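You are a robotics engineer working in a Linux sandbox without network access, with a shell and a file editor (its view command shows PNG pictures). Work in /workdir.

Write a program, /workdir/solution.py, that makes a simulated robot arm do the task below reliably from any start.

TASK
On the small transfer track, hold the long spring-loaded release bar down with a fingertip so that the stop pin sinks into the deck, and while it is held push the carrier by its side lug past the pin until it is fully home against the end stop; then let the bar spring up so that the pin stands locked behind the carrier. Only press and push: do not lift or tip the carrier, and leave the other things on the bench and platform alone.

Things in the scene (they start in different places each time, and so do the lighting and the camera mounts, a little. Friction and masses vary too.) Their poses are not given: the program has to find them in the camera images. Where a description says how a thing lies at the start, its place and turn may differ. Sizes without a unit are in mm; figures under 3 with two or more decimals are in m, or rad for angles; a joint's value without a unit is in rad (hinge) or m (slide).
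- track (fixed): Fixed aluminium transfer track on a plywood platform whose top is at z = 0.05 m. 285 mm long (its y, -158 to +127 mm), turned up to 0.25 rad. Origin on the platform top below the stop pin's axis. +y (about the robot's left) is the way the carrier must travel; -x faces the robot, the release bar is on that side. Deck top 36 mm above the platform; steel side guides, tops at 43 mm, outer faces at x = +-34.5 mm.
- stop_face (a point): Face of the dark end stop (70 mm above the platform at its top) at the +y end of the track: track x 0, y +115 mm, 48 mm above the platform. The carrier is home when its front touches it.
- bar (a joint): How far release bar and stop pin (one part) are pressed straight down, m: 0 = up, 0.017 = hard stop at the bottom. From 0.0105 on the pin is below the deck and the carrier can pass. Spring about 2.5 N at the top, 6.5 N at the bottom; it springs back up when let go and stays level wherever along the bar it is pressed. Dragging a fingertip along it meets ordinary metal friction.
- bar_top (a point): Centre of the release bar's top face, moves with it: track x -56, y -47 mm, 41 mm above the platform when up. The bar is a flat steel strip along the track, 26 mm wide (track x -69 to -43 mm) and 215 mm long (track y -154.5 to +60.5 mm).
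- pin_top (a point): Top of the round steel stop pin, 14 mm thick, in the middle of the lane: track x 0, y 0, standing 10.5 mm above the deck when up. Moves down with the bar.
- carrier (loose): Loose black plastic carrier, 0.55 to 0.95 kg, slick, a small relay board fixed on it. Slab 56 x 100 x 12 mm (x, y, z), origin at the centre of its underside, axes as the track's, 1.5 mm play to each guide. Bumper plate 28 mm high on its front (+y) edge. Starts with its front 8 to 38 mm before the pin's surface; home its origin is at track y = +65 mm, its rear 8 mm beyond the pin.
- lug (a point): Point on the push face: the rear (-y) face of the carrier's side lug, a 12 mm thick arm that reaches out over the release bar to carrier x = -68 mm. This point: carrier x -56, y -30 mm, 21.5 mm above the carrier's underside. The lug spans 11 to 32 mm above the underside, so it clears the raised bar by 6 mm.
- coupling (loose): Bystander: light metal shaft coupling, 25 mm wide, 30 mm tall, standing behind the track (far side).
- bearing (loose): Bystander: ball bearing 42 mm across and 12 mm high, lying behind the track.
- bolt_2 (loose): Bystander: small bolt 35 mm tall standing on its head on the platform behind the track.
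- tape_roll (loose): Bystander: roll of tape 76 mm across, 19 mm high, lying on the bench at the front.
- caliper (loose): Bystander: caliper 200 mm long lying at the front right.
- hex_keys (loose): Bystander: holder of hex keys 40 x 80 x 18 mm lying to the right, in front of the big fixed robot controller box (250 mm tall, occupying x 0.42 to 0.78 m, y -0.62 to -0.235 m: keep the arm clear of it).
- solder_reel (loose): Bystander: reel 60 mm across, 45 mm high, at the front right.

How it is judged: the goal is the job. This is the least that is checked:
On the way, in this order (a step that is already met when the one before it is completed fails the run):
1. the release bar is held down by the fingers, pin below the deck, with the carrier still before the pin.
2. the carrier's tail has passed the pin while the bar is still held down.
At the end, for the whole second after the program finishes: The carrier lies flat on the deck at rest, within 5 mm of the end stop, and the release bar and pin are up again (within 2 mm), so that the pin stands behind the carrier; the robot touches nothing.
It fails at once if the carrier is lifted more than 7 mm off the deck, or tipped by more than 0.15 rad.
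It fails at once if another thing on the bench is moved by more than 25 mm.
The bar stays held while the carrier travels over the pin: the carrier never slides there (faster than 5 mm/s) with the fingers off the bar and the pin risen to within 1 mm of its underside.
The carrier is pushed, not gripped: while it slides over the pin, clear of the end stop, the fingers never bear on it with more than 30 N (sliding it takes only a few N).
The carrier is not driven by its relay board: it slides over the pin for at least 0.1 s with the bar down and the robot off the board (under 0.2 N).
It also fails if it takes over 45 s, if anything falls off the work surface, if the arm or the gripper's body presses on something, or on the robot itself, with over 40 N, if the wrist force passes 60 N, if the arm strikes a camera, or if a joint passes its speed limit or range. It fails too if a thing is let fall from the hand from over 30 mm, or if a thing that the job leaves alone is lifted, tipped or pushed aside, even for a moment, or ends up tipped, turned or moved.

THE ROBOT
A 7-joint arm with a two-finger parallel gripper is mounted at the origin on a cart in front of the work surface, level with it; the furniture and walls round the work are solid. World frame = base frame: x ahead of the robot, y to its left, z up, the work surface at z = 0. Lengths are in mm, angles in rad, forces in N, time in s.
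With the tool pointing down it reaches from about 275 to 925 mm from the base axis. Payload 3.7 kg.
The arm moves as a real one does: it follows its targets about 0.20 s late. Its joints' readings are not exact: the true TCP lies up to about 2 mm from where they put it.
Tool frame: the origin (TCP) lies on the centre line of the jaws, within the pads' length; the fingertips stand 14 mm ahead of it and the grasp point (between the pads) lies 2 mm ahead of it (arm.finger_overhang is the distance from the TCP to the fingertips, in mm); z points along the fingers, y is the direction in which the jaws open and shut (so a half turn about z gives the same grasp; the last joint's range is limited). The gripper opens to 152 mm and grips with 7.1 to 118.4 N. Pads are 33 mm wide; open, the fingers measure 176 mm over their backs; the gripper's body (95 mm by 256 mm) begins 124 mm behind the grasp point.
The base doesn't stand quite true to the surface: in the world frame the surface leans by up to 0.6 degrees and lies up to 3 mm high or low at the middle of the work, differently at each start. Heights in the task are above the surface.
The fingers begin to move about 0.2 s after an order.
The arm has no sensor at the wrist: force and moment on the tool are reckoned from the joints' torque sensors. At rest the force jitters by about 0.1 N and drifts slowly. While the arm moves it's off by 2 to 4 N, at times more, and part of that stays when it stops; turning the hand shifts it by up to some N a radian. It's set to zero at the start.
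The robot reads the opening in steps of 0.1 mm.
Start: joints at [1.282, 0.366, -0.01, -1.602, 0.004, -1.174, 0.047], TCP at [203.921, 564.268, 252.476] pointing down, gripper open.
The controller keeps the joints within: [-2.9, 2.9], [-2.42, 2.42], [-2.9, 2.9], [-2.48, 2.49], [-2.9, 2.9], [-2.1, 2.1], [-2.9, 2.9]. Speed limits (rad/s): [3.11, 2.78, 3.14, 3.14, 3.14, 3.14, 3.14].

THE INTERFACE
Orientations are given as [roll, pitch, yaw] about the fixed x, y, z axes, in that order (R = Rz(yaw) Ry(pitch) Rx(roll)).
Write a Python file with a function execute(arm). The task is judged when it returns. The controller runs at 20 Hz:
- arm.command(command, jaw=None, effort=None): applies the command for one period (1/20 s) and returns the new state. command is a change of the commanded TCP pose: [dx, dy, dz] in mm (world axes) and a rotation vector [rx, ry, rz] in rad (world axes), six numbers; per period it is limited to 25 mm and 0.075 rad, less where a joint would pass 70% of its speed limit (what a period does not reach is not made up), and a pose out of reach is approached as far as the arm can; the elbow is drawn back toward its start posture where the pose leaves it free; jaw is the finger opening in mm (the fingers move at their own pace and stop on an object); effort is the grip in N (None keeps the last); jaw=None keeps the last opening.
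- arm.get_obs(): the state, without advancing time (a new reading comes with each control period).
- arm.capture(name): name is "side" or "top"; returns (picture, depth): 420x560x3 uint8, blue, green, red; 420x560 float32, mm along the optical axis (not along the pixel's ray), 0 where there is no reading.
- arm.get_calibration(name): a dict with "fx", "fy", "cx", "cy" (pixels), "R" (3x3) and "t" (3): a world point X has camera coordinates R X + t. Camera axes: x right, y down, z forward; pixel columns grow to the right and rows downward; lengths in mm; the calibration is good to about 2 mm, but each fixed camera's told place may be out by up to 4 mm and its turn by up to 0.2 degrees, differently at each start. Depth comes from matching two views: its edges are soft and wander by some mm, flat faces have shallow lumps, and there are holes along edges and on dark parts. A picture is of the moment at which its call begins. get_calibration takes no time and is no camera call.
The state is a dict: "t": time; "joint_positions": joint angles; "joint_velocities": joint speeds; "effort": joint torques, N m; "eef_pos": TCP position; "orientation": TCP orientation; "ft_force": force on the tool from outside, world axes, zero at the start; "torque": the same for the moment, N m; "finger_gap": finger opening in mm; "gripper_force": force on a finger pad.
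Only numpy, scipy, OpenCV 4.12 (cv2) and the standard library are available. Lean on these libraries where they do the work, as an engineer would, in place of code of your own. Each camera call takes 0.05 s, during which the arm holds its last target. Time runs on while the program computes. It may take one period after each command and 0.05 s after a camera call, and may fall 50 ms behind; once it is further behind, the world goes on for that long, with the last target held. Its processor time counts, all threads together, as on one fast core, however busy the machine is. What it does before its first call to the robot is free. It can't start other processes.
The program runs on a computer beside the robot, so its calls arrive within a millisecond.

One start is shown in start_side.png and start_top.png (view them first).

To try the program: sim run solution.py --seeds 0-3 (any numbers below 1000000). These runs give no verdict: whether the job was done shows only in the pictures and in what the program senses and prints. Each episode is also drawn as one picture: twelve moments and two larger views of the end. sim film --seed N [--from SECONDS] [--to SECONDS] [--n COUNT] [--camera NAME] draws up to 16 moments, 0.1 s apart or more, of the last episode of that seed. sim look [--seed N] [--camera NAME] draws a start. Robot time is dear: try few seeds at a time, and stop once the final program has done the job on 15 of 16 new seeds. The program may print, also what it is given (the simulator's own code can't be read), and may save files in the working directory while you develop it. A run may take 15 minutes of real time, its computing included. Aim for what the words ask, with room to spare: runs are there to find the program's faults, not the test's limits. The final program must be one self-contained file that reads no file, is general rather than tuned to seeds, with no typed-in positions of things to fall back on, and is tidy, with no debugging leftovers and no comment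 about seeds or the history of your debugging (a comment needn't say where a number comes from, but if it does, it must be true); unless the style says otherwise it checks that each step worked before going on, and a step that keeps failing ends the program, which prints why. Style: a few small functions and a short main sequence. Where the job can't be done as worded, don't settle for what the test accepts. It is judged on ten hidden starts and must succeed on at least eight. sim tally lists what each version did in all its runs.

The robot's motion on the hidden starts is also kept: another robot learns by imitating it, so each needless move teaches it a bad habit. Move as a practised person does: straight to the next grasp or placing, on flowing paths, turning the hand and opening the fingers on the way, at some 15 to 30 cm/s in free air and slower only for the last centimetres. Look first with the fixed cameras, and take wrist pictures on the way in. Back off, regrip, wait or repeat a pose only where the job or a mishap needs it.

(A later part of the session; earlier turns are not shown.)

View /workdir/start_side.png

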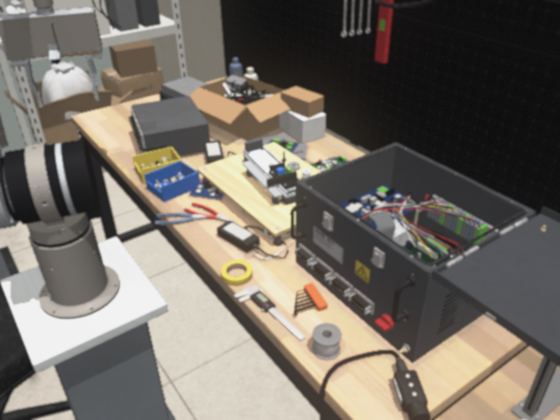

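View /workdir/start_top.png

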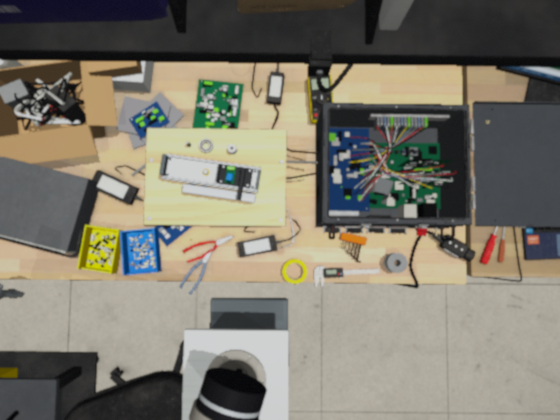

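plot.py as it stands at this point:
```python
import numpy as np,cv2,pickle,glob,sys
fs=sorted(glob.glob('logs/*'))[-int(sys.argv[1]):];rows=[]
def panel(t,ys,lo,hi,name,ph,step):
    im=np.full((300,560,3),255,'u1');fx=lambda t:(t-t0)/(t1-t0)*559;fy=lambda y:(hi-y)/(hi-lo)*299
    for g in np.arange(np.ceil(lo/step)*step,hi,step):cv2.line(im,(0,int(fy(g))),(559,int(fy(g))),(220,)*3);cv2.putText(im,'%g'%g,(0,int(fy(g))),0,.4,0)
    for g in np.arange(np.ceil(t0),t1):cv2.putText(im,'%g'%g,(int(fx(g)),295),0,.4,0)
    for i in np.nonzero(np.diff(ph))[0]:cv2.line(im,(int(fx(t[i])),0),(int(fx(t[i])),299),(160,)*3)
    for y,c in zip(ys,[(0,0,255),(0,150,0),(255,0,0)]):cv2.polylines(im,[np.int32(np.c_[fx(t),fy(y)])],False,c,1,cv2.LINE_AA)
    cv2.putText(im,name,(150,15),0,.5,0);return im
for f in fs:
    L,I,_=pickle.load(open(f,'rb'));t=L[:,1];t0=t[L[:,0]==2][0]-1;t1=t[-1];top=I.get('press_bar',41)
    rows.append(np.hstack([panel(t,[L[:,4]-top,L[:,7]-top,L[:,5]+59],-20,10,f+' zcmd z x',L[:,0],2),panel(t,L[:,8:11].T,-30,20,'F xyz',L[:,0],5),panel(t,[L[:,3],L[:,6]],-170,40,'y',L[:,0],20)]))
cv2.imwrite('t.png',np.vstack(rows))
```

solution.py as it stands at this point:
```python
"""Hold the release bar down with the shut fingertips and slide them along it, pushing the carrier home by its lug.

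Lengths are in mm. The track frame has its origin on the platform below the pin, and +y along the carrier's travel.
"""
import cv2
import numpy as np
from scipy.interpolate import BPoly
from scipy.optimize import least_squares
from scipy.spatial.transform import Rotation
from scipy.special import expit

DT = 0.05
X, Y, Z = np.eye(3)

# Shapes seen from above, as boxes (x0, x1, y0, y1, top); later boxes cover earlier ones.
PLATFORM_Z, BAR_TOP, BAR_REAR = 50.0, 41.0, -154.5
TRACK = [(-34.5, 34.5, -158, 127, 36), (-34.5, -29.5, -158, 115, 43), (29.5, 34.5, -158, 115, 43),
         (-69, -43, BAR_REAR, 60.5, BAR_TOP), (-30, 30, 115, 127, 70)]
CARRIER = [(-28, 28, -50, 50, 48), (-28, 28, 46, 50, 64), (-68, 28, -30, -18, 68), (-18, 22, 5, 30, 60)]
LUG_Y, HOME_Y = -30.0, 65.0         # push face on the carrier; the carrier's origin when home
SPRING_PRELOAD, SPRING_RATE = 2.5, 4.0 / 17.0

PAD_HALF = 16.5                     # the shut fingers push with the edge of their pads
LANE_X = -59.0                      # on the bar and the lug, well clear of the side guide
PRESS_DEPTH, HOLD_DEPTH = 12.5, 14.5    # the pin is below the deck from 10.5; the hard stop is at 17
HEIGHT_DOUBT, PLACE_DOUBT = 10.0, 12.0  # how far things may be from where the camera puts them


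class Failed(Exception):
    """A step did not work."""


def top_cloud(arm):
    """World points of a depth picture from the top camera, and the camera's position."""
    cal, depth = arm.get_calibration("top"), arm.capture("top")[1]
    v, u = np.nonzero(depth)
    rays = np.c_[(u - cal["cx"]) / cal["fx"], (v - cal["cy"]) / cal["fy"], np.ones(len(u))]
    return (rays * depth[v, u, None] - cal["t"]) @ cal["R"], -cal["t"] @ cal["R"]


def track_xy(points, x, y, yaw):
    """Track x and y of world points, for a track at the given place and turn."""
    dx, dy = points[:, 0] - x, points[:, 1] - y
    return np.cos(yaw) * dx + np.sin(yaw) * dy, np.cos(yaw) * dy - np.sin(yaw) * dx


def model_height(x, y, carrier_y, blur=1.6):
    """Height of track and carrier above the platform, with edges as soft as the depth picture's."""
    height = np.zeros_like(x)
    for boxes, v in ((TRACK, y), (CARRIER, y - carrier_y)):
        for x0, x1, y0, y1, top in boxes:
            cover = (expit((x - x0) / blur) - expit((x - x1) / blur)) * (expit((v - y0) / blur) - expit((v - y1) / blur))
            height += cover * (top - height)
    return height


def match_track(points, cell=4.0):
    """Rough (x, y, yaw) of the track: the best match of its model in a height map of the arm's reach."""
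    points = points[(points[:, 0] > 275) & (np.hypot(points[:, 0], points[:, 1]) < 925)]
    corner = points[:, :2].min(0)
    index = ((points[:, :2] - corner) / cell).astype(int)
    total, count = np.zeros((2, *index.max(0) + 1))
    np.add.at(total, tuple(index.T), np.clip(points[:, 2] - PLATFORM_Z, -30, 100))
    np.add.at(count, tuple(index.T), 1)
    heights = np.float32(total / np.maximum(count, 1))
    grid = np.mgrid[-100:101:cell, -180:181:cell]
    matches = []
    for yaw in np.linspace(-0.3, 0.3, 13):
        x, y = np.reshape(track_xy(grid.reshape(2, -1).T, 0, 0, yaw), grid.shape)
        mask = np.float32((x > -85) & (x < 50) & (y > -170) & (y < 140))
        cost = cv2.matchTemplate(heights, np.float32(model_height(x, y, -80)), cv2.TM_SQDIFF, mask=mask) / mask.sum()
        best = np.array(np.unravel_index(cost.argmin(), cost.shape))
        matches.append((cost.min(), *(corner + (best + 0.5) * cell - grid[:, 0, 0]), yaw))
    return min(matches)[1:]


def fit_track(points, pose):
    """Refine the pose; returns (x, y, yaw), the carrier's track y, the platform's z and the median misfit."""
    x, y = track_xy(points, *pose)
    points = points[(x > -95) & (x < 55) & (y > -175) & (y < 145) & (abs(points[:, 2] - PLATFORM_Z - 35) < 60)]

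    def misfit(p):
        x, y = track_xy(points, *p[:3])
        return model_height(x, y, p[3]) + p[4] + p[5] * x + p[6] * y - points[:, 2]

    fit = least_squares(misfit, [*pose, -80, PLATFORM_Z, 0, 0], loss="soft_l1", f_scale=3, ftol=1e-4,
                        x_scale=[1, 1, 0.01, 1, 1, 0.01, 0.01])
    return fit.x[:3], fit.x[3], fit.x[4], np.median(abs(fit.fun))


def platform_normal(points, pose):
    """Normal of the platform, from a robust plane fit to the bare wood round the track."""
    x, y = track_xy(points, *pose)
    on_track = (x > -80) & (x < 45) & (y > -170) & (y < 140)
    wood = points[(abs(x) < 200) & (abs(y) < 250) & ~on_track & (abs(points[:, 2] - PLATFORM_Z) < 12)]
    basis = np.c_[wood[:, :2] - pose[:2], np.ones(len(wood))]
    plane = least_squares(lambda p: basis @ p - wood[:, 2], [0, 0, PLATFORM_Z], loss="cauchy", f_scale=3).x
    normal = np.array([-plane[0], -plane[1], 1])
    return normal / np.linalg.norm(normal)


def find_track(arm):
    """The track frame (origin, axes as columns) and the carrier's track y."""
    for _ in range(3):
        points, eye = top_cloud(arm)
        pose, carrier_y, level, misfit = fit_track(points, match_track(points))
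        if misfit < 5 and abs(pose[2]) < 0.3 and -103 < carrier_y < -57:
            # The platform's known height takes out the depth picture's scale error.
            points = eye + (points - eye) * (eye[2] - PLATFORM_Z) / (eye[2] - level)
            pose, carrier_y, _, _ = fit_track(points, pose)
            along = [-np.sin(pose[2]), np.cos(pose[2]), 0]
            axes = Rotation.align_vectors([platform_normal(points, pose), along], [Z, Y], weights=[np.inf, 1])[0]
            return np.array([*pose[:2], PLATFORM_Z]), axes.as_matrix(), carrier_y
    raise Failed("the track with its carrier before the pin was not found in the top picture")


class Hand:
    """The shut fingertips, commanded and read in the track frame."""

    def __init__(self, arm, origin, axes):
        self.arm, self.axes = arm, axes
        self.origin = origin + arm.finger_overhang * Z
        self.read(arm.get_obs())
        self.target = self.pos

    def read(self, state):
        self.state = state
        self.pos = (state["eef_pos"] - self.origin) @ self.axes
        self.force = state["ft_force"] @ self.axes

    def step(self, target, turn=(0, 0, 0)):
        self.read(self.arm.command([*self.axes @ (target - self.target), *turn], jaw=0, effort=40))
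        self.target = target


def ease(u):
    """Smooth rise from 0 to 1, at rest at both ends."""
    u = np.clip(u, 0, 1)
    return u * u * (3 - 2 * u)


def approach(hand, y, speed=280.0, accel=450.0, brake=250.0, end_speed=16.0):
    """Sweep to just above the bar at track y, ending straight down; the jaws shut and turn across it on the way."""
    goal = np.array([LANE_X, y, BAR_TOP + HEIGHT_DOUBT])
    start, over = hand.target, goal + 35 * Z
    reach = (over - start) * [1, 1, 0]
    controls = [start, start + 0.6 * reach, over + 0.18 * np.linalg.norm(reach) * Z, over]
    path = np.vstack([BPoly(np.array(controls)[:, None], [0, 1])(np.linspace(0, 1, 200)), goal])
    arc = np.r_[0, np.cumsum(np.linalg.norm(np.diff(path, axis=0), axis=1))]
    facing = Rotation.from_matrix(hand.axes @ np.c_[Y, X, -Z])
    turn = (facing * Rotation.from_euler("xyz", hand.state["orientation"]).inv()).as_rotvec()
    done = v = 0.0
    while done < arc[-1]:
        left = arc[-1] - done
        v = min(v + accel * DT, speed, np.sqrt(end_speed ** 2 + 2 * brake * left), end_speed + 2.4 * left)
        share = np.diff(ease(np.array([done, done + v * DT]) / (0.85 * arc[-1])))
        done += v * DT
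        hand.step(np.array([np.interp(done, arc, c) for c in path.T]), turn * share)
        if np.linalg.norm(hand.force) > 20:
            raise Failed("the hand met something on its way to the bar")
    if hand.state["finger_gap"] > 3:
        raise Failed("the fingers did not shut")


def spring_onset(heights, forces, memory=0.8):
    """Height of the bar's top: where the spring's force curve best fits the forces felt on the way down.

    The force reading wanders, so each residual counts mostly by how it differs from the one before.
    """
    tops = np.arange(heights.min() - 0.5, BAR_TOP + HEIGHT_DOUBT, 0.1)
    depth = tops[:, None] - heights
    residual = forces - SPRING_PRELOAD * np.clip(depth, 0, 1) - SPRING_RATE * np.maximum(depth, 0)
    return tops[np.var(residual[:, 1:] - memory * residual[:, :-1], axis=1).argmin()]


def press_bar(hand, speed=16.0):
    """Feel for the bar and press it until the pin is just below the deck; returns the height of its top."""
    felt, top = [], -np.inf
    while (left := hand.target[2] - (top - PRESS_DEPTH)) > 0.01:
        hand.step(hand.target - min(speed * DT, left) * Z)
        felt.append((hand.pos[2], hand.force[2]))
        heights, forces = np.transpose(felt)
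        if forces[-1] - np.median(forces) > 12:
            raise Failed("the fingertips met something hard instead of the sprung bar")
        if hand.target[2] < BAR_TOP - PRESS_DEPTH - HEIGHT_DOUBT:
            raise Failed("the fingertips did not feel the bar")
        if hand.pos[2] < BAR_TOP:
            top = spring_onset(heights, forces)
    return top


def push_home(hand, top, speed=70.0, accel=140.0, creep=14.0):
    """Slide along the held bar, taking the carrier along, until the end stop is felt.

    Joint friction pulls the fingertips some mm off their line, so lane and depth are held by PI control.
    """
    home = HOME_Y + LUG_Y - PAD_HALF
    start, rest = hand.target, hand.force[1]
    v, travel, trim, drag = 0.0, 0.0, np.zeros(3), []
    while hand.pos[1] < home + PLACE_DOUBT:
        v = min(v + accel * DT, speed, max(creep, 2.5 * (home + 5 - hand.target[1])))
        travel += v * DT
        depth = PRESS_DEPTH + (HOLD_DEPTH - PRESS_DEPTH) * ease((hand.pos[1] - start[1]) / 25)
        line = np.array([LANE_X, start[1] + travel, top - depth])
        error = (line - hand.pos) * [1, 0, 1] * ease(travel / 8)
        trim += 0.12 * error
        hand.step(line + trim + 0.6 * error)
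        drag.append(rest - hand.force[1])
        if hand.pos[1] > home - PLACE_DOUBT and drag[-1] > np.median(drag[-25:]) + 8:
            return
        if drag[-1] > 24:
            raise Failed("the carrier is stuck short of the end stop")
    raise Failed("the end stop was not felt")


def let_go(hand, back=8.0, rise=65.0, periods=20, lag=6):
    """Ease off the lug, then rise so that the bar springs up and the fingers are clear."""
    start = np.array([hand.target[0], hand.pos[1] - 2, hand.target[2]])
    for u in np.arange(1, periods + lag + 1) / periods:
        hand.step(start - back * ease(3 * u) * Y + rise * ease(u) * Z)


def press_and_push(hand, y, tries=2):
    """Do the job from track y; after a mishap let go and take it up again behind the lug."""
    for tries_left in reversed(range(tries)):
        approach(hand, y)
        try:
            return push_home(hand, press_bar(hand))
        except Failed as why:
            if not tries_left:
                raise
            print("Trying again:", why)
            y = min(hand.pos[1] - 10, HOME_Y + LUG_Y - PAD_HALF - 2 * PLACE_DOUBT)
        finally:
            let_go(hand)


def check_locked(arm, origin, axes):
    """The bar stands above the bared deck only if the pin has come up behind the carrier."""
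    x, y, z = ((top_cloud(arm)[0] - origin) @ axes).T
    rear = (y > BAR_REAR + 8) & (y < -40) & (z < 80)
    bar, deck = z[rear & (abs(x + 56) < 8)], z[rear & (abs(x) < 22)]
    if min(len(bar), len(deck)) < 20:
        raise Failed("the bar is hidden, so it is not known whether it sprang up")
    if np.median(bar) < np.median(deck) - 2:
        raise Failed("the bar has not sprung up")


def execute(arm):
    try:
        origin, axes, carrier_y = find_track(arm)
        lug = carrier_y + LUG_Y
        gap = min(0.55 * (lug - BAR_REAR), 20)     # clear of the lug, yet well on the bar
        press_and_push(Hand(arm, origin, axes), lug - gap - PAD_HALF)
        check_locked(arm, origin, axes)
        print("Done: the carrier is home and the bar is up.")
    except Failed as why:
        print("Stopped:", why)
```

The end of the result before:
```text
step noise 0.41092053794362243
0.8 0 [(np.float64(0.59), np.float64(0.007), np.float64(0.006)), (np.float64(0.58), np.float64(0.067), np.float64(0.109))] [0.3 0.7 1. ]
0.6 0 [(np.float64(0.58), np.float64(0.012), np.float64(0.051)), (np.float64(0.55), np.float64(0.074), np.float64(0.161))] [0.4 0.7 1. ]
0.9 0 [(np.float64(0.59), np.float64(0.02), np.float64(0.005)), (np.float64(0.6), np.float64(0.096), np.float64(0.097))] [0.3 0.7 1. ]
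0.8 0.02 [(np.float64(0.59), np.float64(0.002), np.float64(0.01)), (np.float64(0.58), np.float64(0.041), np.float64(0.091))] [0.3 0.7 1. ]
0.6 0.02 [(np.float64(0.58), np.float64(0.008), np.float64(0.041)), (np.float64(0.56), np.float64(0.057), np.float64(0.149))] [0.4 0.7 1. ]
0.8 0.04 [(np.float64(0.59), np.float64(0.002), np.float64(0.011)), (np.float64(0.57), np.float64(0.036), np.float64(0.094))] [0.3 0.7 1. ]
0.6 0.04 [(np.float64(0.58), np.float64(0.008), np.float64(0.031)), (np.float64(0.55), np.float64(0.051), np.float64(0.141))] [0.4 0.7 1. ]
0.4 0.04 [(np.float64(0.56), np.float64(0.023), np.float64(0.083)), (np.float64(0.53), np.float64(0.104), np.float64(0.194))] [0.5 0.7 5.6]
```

```bash
cd /workdir; python3 - <<'E'
s=open('solution.py').read()
s=s.replace("""    return tops[np.var(residual[:, 1:] - memory * residual[:, :-1], axis=1).argmin()]""","""    cost = len(forces) * np.var(residual[:, 1:] - memory * residual[:, :-1], axis=1)
    return tops[np.argmin(cost + 0.02 * (tops - BAR_TOP) ** 2)]     # a close call goes to the expected height""")
s=s.replace("12.5, 14.5 ","12.5, 14.3 ")
s=s.replace("start, rest = hand.target, hand.force[1]","start, rest = hand.target, hand.force")
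s=s.replace("drag.append(rest - hand.force[1])","""if hand.force[2] > rest[2] + 8:     # the bar is on its hard stop
            top = max(top, hand.pos[2] + BAR_TRAVEL)
        drag.append(rest[1] - hand.force[1])""")
s=s.replace("SPRING_PRELOAD, SPRING_RATE = 2.5, 4.0 / 17.0","BAR_TRAVEL = 17.0\nSPRING_PRELOAD, SPRING_RATE = 2.5, 4.0 / BAR_TRAVEL     # N, N/mm")
s=s.replace("; the hard stop is at 17"," on")
s=s.replace("""        hand.step(start - back * ease(3 * u) * Y + rise * ease(u) * Z)""","""        hand.step(start - back * ease(3 * u) * Y + ((LANE_X - start[0]) * X + rise * Z) * ease(u))""")
open('solution.py','w').write(s)
E
for e in 7 -2.8; do (cat solution.py; cat <<E
_so=spring_onset;_n=[0];_lg=let_go
def spring_onset(h,f):
    t=_so(h,f);return t+($e if _n[0]==0 and t>h.min()+2 else 0)
def let_go(hand):_n[0]+=1;_lg(hand)
E
cat wrap.py; echo TRUTH=0) > dev.py; sim run dev.py --seeds 6; done; python3 plot.py 2
```

View /workdir/t.png

```text
seed 6: stopped at 9.52 s: the program stopped with an error, or used up its computing time (9.52 s, 0.17 s of it while the program computed)
  peaks (forces smoothed over 0.04 s; joint_speed as a share of its limit): {'wrist_N': 11.83, 'joint_speed': 0.27}
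  printed:
    Traceback (most recent call last):
      File "/workdir/dev.py", line 281, in execute
        _exec(arm);L=np.array(_LOG);np.set_printoptions(precision=4,suppress=True)
        ~~~~~^^^^^
      File "/workdir/dev.py", line 258, in execute
        press_and_push(Hand(arm, origin, axes), lug - gap - PAD_HALF)
        ~~~~~~~~~~~~~~^^^^^^^^^^^^^^^^^^^^^^^^^^^^^^^^^^^^^^^^^^^^^^^
      File "/workdir/dev.py", line 239, in press_and_push
        let_go(hand)
        ~~~~~~^^^^^^
      File "/workdir/dev.py", line 277, in g
        _PH[0]=k;r=f(*a,**kw);_INFO[name]=r;return r
                   ~^^^^^^^^^
      File "/workdir/dev.py", line 266, in let_go
        def let_go(hand):_n[0]+=1;_lg(hand)
                         ^^^^^^^^
    TypeError: can only concatenate str (not "int") to str
seed 6 drawn, picture: /workdir/pics/film_23_6.png
1 run
seed 6: stopped at 9.52 s: the program stopped with an error, or used up its computing time (9.52 s, 0.17 s of it while the program computed)
  peaks (forces smoothed over 0.04 s; joint_speed as a share of its limit): {'wrist_N': 11.83, 'joint_speed': 0.27}
  printed:
    Traceback (most recent call last):
      File "/workdir/dev.py", line 281, in execute
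        _exec(arm);L=np.array(_LOG);np.set_printoptions(precision=4,suppress=True)
        ~~~~~^^^^^
      File "/workdir/dev.py", line 258, in execute
        press_and_push(Hand(arm, origin, axes), lug - gap - PAD_HALF)
        ~~~~~~~~~~~~~~^^^^^^^^^^^^^^^^^^^^^^^^^^^^^^^^^^^^^^^^^^^^^^^
      File "/workdir/dev.py", line 239, in press_and_push
        let_go(hand)
        ~~~~~~^^^^^^
      File "/workdir/dev.py", line 277, in g
        _PH[0]=k;r=f(*a,**kw);_INFO[name]=r;return r
                   ~^^^^^^^^^
      File "/workdir/dev.py", line 266, in let_go
        def let_go(hand):_n[0]+=1;_lg(hand)
                         ^^^^^^^^
    TypeError: can only concatenate str (not "int") to str
seed 6 drawn, picture: /workdir/pics/film_24_6.png
1 run
```

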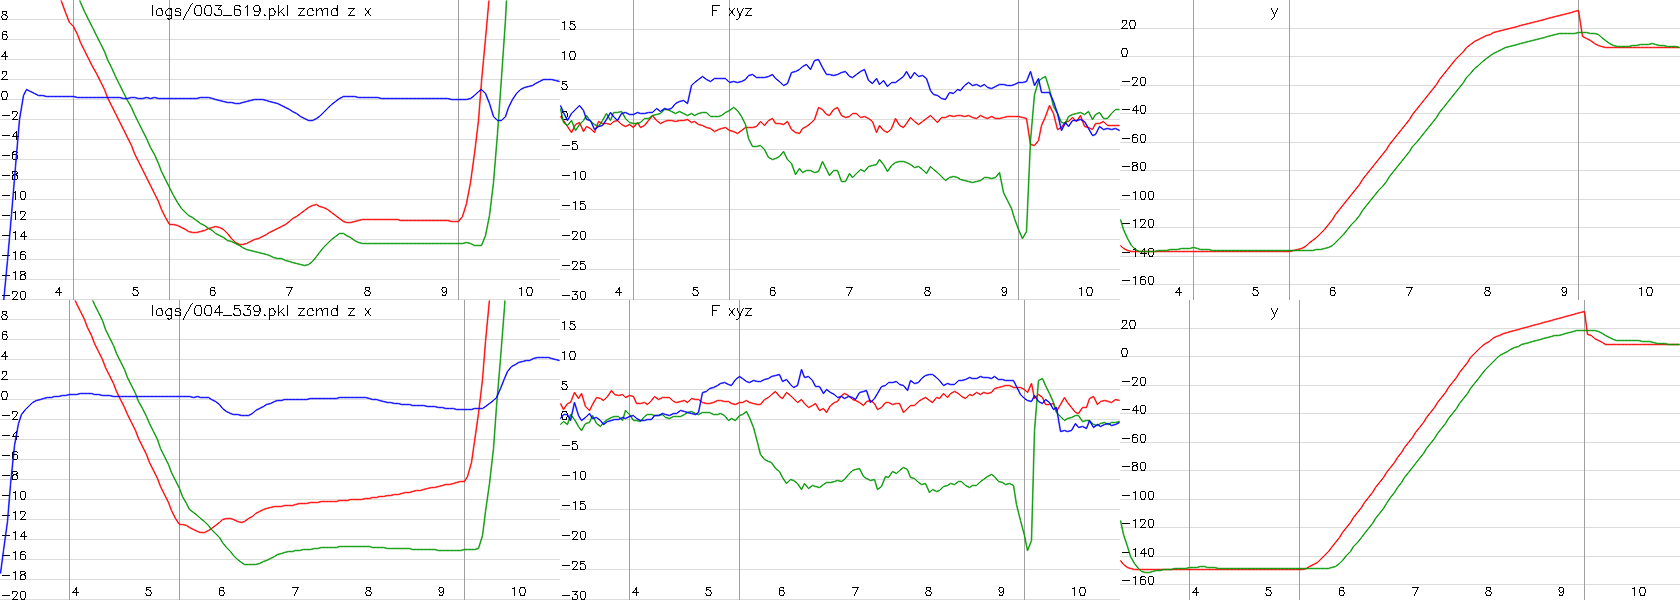

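```bash
cd /workdir; cat > inj.sh <<'EE'
for e in "$@"; do (cat solution.py; cat <<E
_so=spring_onset;_cnt=[0];_lg=let_go
def spring_onset(h,f):
    t=_so(h,f);return t+($e if _cnt[0]==0 and t>h.min()+1 else 0)
def let_go(hand):_cnt[0]+=1;_lg(hand)
E
cat wrap.py; echo TRUTH=0) > dev.py; sim run dev.py --seeds 6; done; python3 plot.py $#
EE
bash inj.sh 7 -2.8
```

View /workdir/t.png

```text
seed 6: ran (16.07 s, 0.17 s of it while the program computed)
  peaks (forces smoothed over 0.04 s; joint_speed as a share of its limit): {'wrist_N': 33.93, 'joint_speed': 0.27}
  printed:
    Trying again: the carrier is stuck short of the end stop
    Done: the carrier is home and the bar is up.
    origin [606.1514  24.4581  50.    ] along [0.0587 0.9983 0.0006] carrier -75.2 bartop 42.8
    depth 6.9..15.3 x -60.9..-58.6 stop err 1.3 Fz max 8.4 Fy max 35.6
seed 6 drawn, picture: /workdir/pics/film_25_6.png
1 run
seed 6: ran (16.52 s, 0.17 s of it while the program computed)
  peaks (forces smoothed over 0.04 s; joint_speed as a share of its limit): {'wrist_N': 32.46, 'joint_speed': 0.27}
  printed:
    Trying again: the carrier is stuck short of the end stop
    Done: the carrier is home and the bar is up.
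    origin [606.1514  24.4581  50.    ] along [0.0587 0.9983 0.0006] carrier -75.2 bartop 42.7
    depth 10.3..18.0 x -62.1..-58.6 stop err 1.2 Fz max 20.3 Fy max 26.2
seed 6 drawn, picture: /workdir/pics/film_26_6.png
1 run
```

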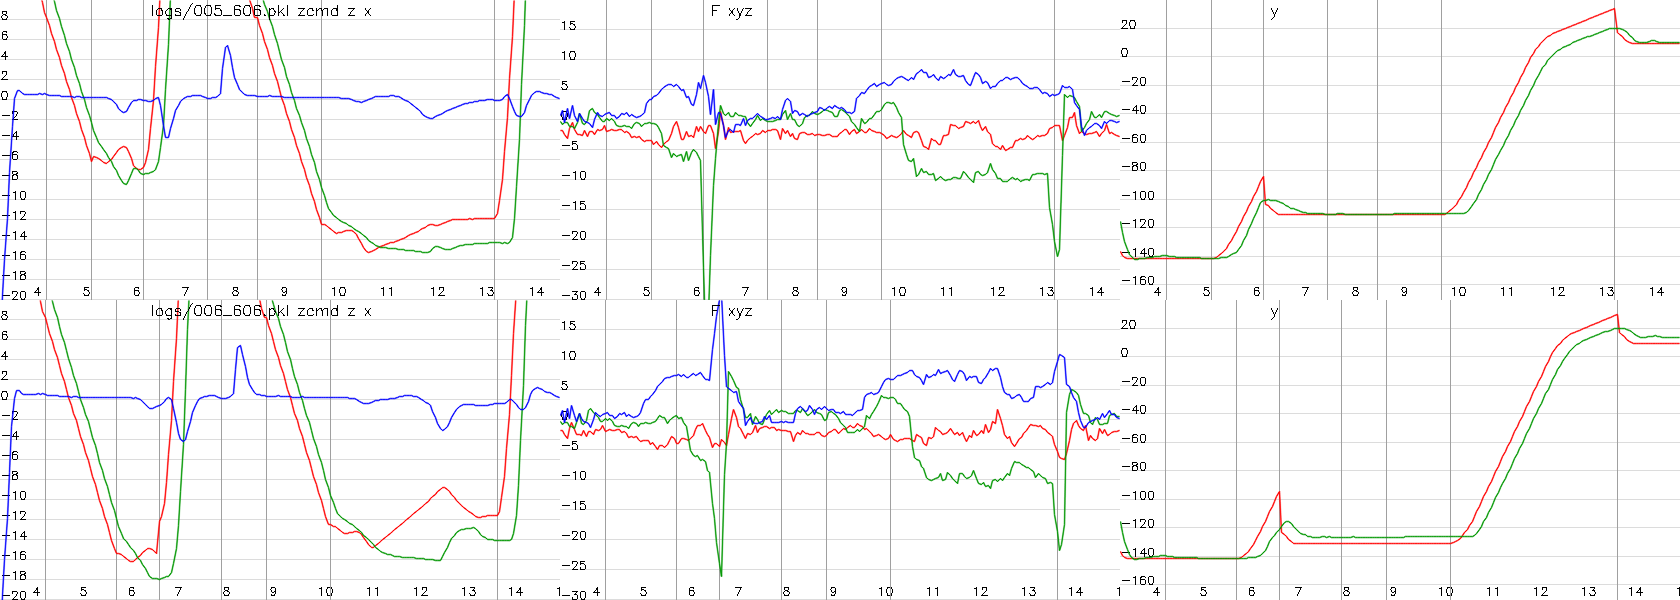

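```bash
cd /workdir; python3 - <<'E'
s=open('solution.py').read()
s=s.replace("""        if hand.force[2] > rest[2] + 8:     # the bar is on its hard stop
            top = max(top, hand.pos[2] + BAR_TRAVEL)
        drag.append(rest[1] - hand.force[1])
        if hand.pos[1] > home - PLACE_DOUBT and""","""        drag.append(rest[1] - hand.force[1])
        if hand.force[2] > rest[2] + 8 and drag[-1] < 40:   # rubbing along with the bar on its hard stop
            top = max(top, hand.pos[2] + BAR_TRAVEL)
        elif hand.pos[1] > home - PLACE_DOUBT and""").replace("""            return
        if drag[-1] > 24:""","""            return
        elif drag[-1] > 24:""")
open('solution.py','w').write(s)
E
bash inj.sh -2.8; sed -n '/^def push_home/,/^def let_go/p' solution.py
```

View /workdir/t.png

```text
seed 6: ran (12.42 s, 0.17 s of it while the program computed)
  peaks (forces smoothed over 0.04 s; joint_speed as a share of its limit): {'wrist_N': 32.48, 'joint_speed': 0.27}
  printed:
    Done: the carrier is home and the bar is up.
    origin [606.1514  24.4581  50.    ] along [0.0587 0.9983 0.0006] carrier -75.2 bartop 39.8
    depth 11.0..15.1 x -61.9..-58.2 stop err 1.3 Fz max 21.1 Fy max 26.3
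seed 6 drawn, picture: /workdir/pics/film_27_6.png
1 run
def push_home(hand, top, speed=70.0, accel=140.0, creep=14.0):
    """Slide along the held bar, taking the carrier along, until the end stop is felt.

    Joint friction pulls the fingertips some mm off their line, so lane and depth are held by PI control.
    """
    home = HOME_Y + LUG_Y - PAD_HALF
    start, rest = hand.target, hand.force
    v, travel, trim, drag = 0.0, 0.0, np.zeros(3), []
    while hand.pos[1] < home + PLACE_DOUBT:
        v = min(v + accel * DT, speed, max(creep, 2.5 * (home + 5 - hand.target[1])))
        travel += v * DT
        depth = PRESS_DEPTH + (HOLD_DEPTH - PRESS_DEPTH) * ease((hand.pos[1] - start[1]) / 25)
        line = np.array([LANE_X, start[1] + travel, top - depth])
        error = (line - hand.pos) * [1, 0, 1] * ease(travel / 8)
        trim += 0.12 * error
        hand.step(line + trim + 0.6 * error)
        drag.append(rest[1] - hand.force[1])
        if hand.force[2] > rest[2] + 8 and drag[-1] < 40:   # rubbing along with the bar on its hard stop
            top = max(top, hand.pos[2] + BAR_TRAVEL)
        elif hand.pos[1] > home - PLACE_DOUBT and drag[-1] > np.median(drag[-25:]) + 8:
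            return
        elif drag[-1] > 24:
            raise Failed("the carrier is stuck short of the end stop")
    raise Failed("the end stop was not felt")


def let_go(hand, back=8.0, rise=65.0, periods=20, lag=6):
```

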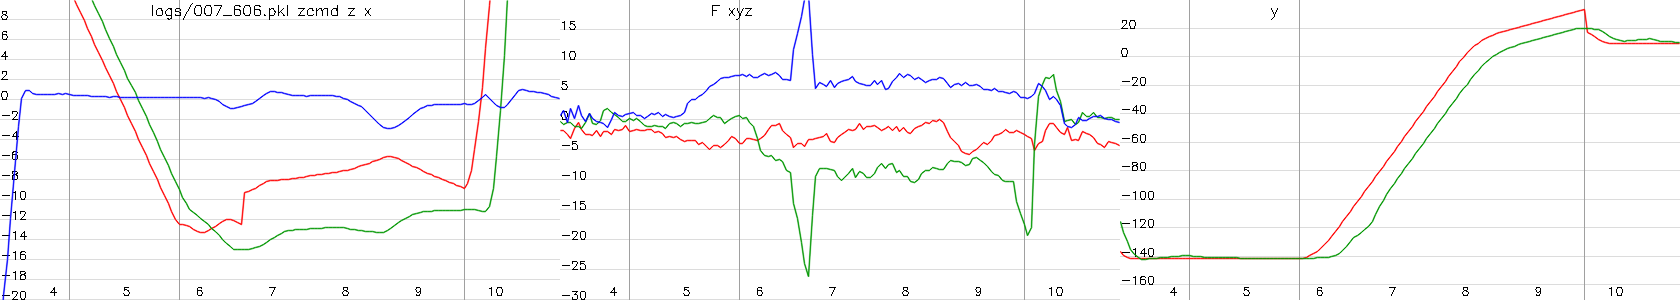

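```bash
cd /workdir; sed -n 1,36p solution.py; awk 'length>122' solution.py; sim run solution.py --seeds 100-107
```

```text
"""Hold the release bar down with the shut fingertips and slide them along it, pushing the carrier home by its lug.

Lengths are in mm. The track frame has its origin on the platform below the pin, and +y along the carrier's travel.
"""
import cv2
import numpy as np
from scipy.interpolate import BPoly
from scipy.optimize import least_squares
from scipy.spatial.transform import Rotation
from scipy.special import expit

DT = 0.05
X, Y, Z = np.eye(3)

# Shapes seen from above, as boxes (x0, x1, y0, y1, top); later boxes cover earlier ones.
PLATFORM_Z, BAR_TOP, BAR_REAR = 50.0, 41.0, -154.5
TRACK = [(-34.5, 34.5, -158, 127, 36), (-34.5, -29.5, -158, 115, 43), (29.5, 34.5, -158, 115, 43),
         (-69, -43, BAR_REAR, 60.5, BAR_TOP), (-30, 30, 115, 127, 70)]
CARRIER = [(-28, 28, -50, 50, 48), (-28, 28, 46, 50, 64), (-68, 28, -30, -18, 68), (-18, 22, 5, 30, 60)]
LUG_Y, HOME_Y = -30.0, 65.0         # push face on the carrier; the carrier's origin when home
BAR_TRAVEL = 17.0
SPRING_PRELOAD, SPRING_RATE = 2.5, 4.0 / BAR_TRAVEL     # N, N/mm

PAD_HALF = 16.5                     # the shut fingers push with the edge of their pads
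LANE_X = -59.0                      # on the bar and the lug, well clear of the side guide
PRESS_DEPTH, HOLD_DEPTH = 12.5, 14.3    # the pin is below the deck from 10.5 on
HEIGHT_DOUBT, PLACE_DOUBT = 10.0, 12.0  # how far things may be from where the camera puts them


class Failed(Exception):
    """A step did not work."""


def top_cloud(arm):
    """World points of a depth picture from the top camera, and the camera's position."""
    cal, depth = arm.get_calibration("top"), arm.capture("top")[1]
seed 100: ran (12.62 s, 0.17 s of it while the program computed)
  peaks (forces smoothed over 0.04 s; joint_speed as a share of its limit): {'wrist_N': 20.49, 'joint_speed': 0.24}
  printed:
    Done: the carrier is home and the bar is up.
seed 101: ran (12.22 s, 0.22 s of it while the program computed)
  peaks (forces smoothed over 0.04 s; joint_speed as a share of its limit): {'wrist_N': 18.62, 'joint_speed': 0.28}
  printed:
    Done: the carrier is home and the bar is up.
seed 102: ran (11.63 s, 0.18 s of it while the program computed)
  peaks (forces smoothed over 0.04 s; joint_speed as a share of its limit): {'wrist_N': 20.0, 'joint_speed': 0.27}
  printed:
    Done: the carrier is home and the bar is up.
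seed 103: ran (11.82 s, 0.22 s of it while the program computed)
  peaks (forces smoothed over 0.04 s; joint_speed as a share of its limit): {'wrist_N': 17.12, 'joint_speed': 0.3}
  printed:
    Done: the carrier is home and the bar is up.
seed 104: ran (12.17 s, 0.17 s of it while the program computed)
  peaks (forces smoothed over 0.04 s; joint_speed as a share of its limit): {'wrist_N': 16.69, 'joint_speed': 0.26}
  printed:
    Done: the carrier is home and the bar is up.
seed 105: ran (11.47 s, 0.17 s of it while the program computed)
  peaks (forces smoothed over 0.04 s; joint_speed as a share of its limit): {'wrist_N': 21.43, 'joint_speed': 0.28}
  printed:
    Done: the carrier is home and the bar is up.
seed 106: ran (12.61 s, 0.21 s of it while the program computed)
  peaks (forces smoothed over 0.04 s; joint_speed as a share of its limit): {'wrist_N': 22.19, 'joint_speed': 0.28}
  printed:
    Done: the carrier is home and the bar is up.
seed 107: ran (12.27 s, 0.23 s of it while the program computed)
  peaks (forces smoothed over 0.04 s; joint_speed as a share of its limit): {'wrist_N': 21.2, 'joint_speed': 0.3}
  printed:
    Done: the carrier is home and the bar is up.
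seed 100 drawn, picture: /workdir/pics/film_35_100.png
seed 101 drawn, picture: /workdir/pics/film_35_101.png
seed 102 drawn, picture: /workdir/pics/film_35_102.png
seed 103 drawn, picture: /workdir/pics/film_35_103.png
seed 104 drawn, picture: /workdir/pics/film_35_104.png
seed 105 drawn, picture: /workdir/pics/film_35_105.png
seed 106 drawn, picture: /workdir/pics/film_35_106.png
seed 107 drawn, picture: /workdir/pics/film_35_107.png
8 run
```

```bash
cd /workdir; sim film --seed 106 --from 3.6 --to 11.6 --n 9 --camera side; python3 -c "
import cv2,numpy as np
t=[cv2.resize(cv2.imread(f'pics/film_35_{s}.png')[775:925,790:990],None,fx=2.4,fy=2.4,interpolation=cv2.INTER_CUBIC) for s in range(100,108)]
cv2.imwrite('t.png',np.vstack([np.hstack(t[:4]),np.hstack(t[4:])]))"; ls -t pics | head -1
```

View /workdir/t.png

```text
picture: /workdir/pics/part_0_106.png
part_0_106.png
```

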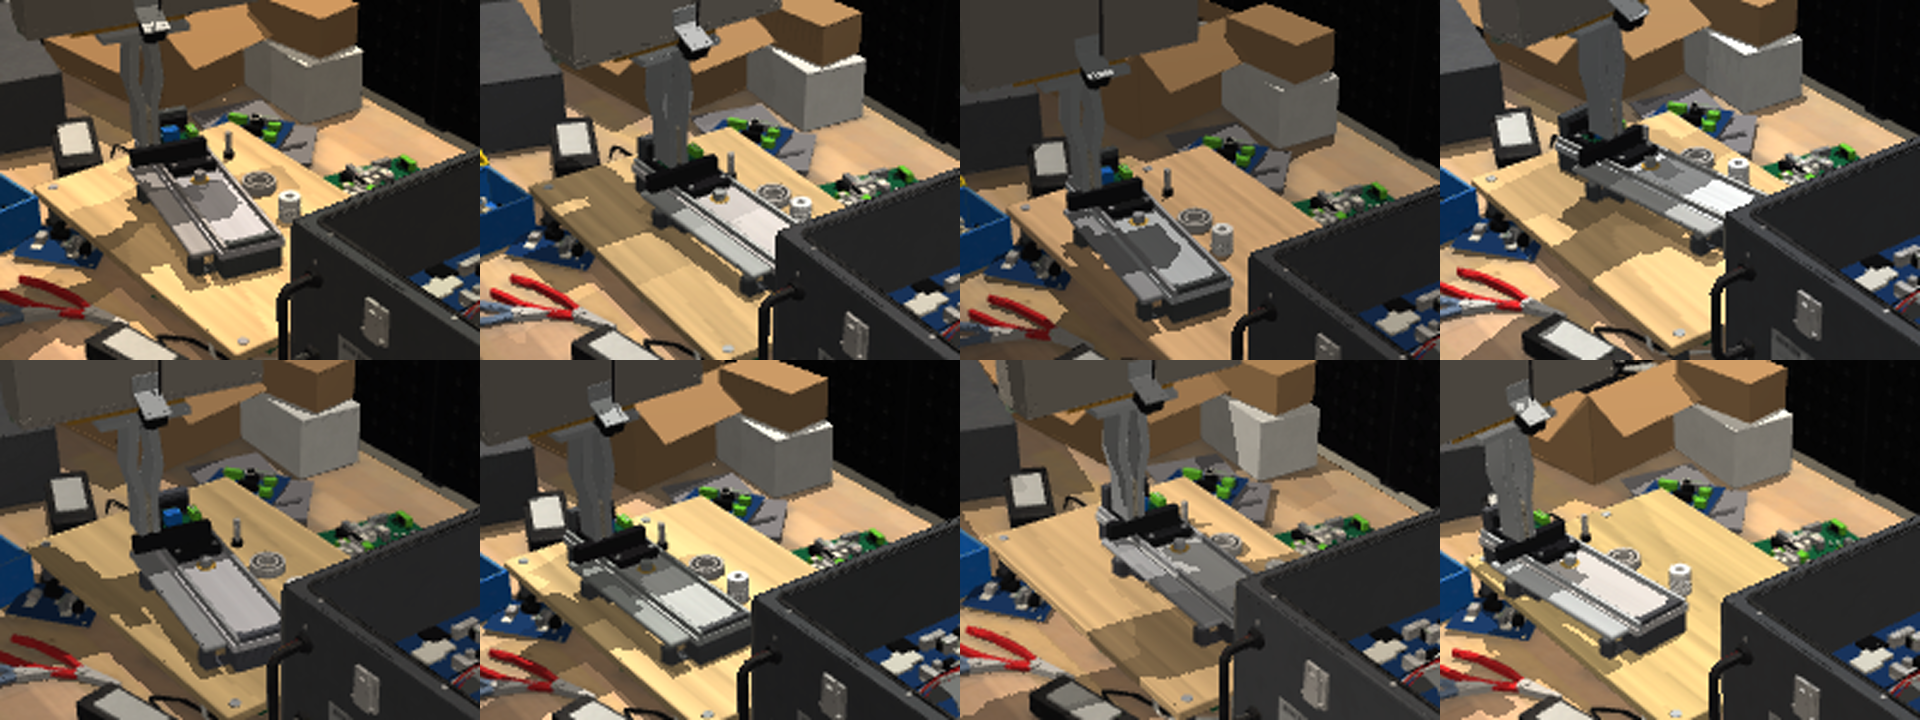

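View /workdir/pics/part_0_106.png

```bash
cd /workdir; sim run solution.py --seeds 108-115 | grep -v drawn; python3 -c "
import cv2,numpy as np,glob
t=[cv2.resize(cv2.imread(glob.glob(f'pics/film_*_{s}.png')[0])[775:925,790:990],None,fx=2.4,fy=2.4,interpolation=cv2.INTER_CUBIC) for s in range(108,116)]
cv2.imwrite('t.png',np.vstack([np.hstack(t[:4]),np.hstack(t[4:])]))"; sim tally | tail -5
```

View /workdir/t.png

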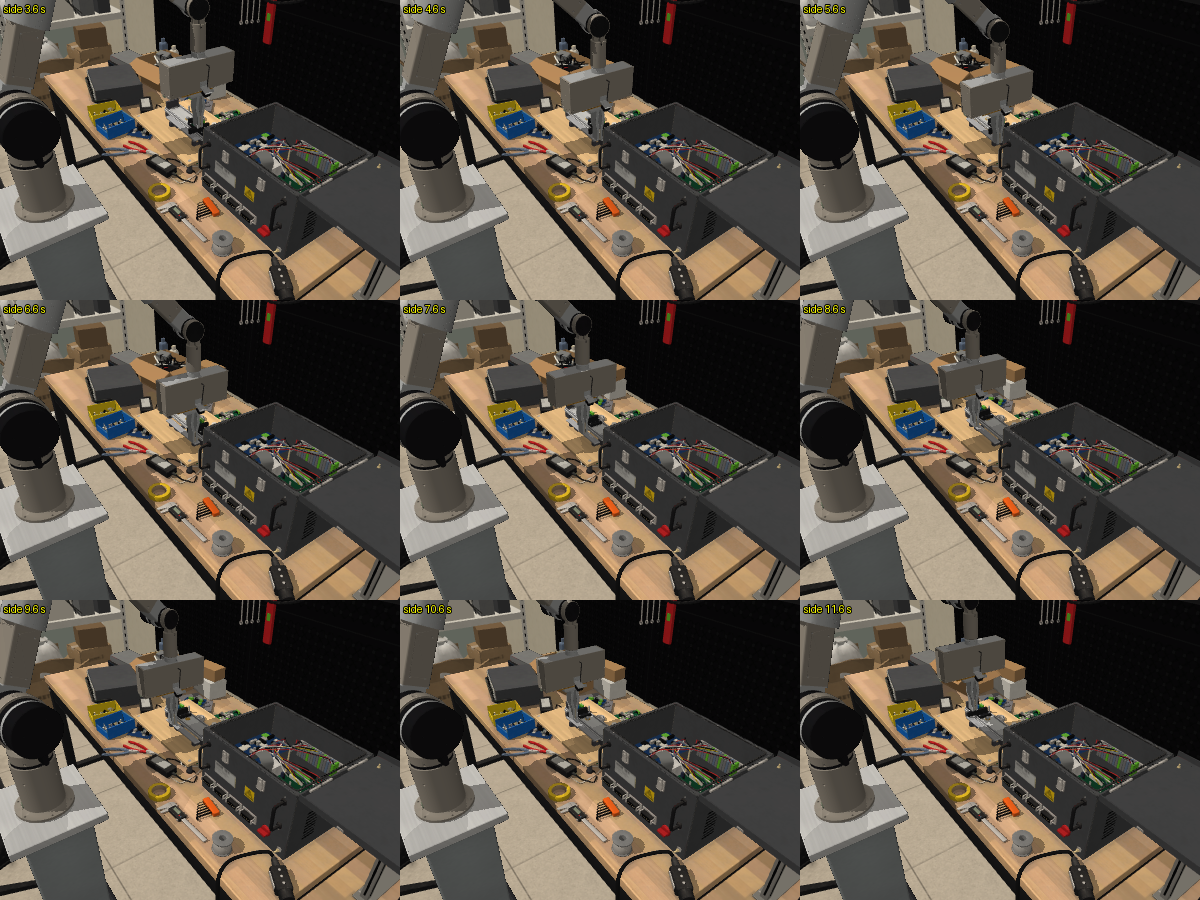

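```text
seed 108: ran (12.17 s, 0.23 s of it while the program computed)
  peaks (forces smoothed over 0.04 s; joint_speed as a share of its limit): {'wrist_N': 19.64, 'joint_speed': 0.26}
  printed:
    Done: the carrier is home and the bar is up.
seed 109: ran (12.66 s, 0.21 s of it while the program computed)
  peaks (forces smoothed over 0.04 s; joint_speed as a share of its limit): {'wrist_N': 21.7, 'joint_speed': 0.26}
  printed:
    Done: the carrier is home and the bar is up.
seed 110: ran (12.05 s, 0.2 s of it while the program computed)
  peaks (forces smoothed over 0.04 s; joint_speed as a share of its limit): {'wrist_N': 19.32, 'joint_speed': 0.28}
  printed:
    Done: the carrier is home and the bar is up.
seed 111: ran (12.11 s, 0.21 s of it while the program computed)
  peaks (forces smoothed over 0.04 s; joint_speed as a share of its limit): {'wrist_N': 20.33, 'joint_speed': 0.29}
  printed:
    Done: the carrier is home and the bar is up.
seed 112: ran (11.97 s, 0.17 s of it while the program computed)
  peaks (forces smoothed over 0.04 s; joint_speed as a share of its limit): {'wrist_N': 17.93, 'joint_speed': 0.24}
  printed:
    Done: the carrier is home and the bar is up.
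seed 113: ran (11.67 s, 0.22 s of it while the program computed)
  peaks (forces smoothed over 0.04 s; joint_speed as a share of its limit): {'wrist_N': 18.92, 'joint_speed': 0.29}
  printed:
    Done: the carrier is home and the bar is up.
seed 114: ran (12.33 s, 0.18 s of it while the program computed)
  peaks (forces smoothed over 0.04 s; joint_speed as a share of its limit): {'wrist_N': 22.79, 'joint_speed': 0.29}
  printed:
    Done: the carrier is home and the bar is up.
seed 115: ran (12.4 s, 0.2 s of it while the program computed)
  peaks (forces smoothed over 0.04 s; joint_speed as a share of its limit): {'wrist_N': 19.04, 'joint_speed': 0.31}
  printed:
    Done: the carrier is home and the bar is up.
8 run
version 9, dev.py: 1 runs, on seeds 6; peak wrist force 12 N, highest fall 0 mm, largest shift of a thing to be left alone 0 mm
version 10, dev.py: 1 runs, on seeds 6; peak wrist force 34 N, highest fall 0 mm, largest shift of a thing to be left alone 0 mm
version 11, dev.py: 1 runs, on seeds 6; peak wrist force 32 N, highest fall 0 mm, largest shift of a thing to be left alone 0 mm
version 12, dev.py: 1 runs, on seeds 6; peak wrist force 32 N, highest fall 0 mm, largest shift of a thing to be left alone 0 mm
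version 13, solution.py as it stands: 16 runs, on seeds 100-115; peak wrist force 23 N, highest fall 0 mm, largest shift of a thing to be left alone 0 mm
```

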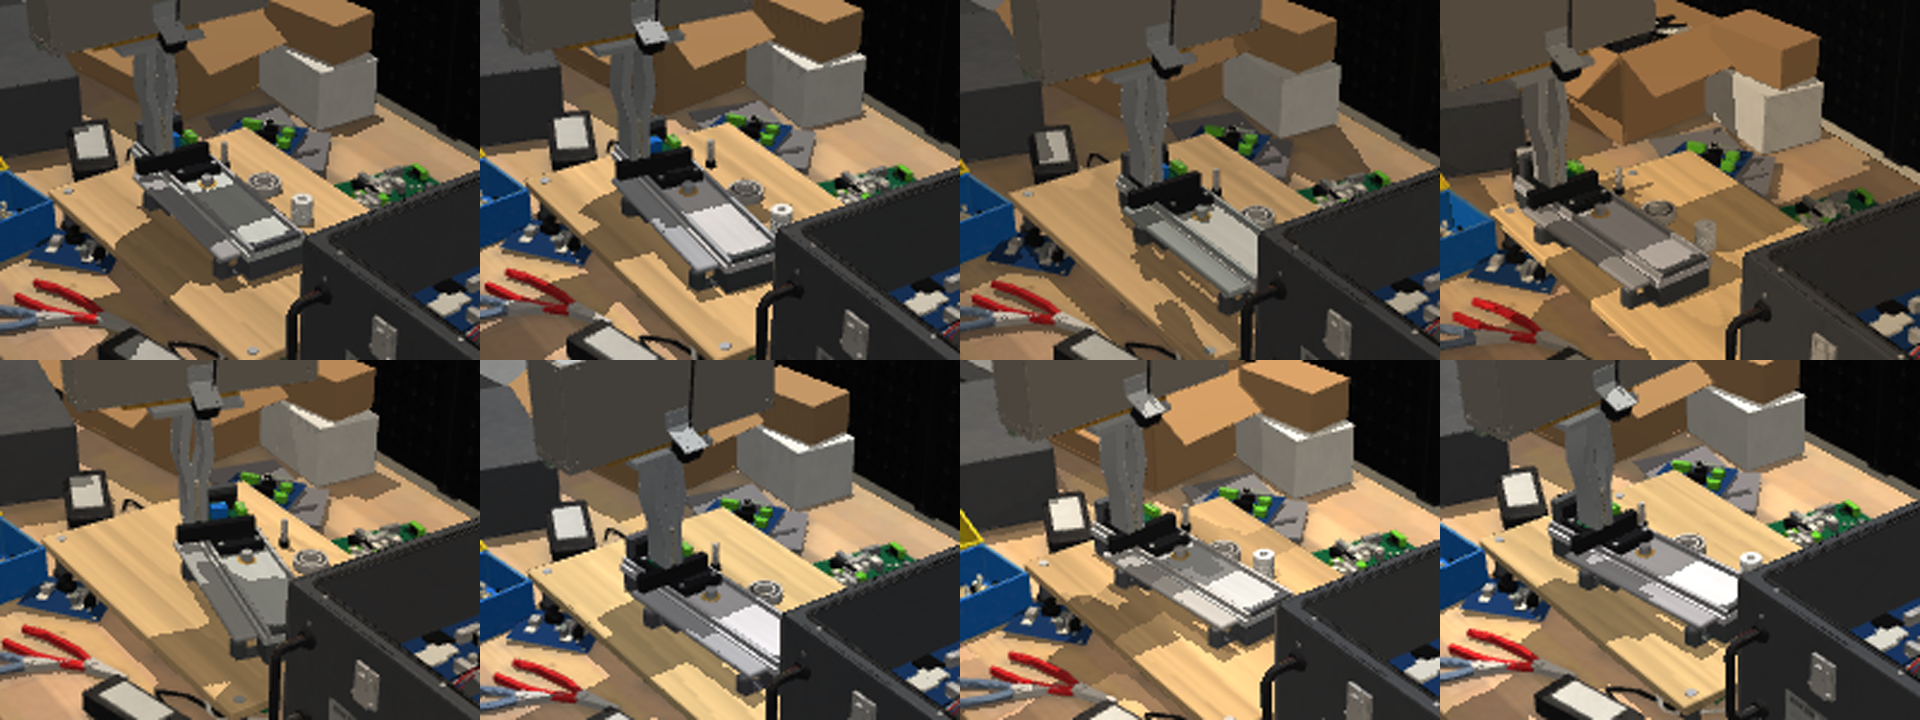

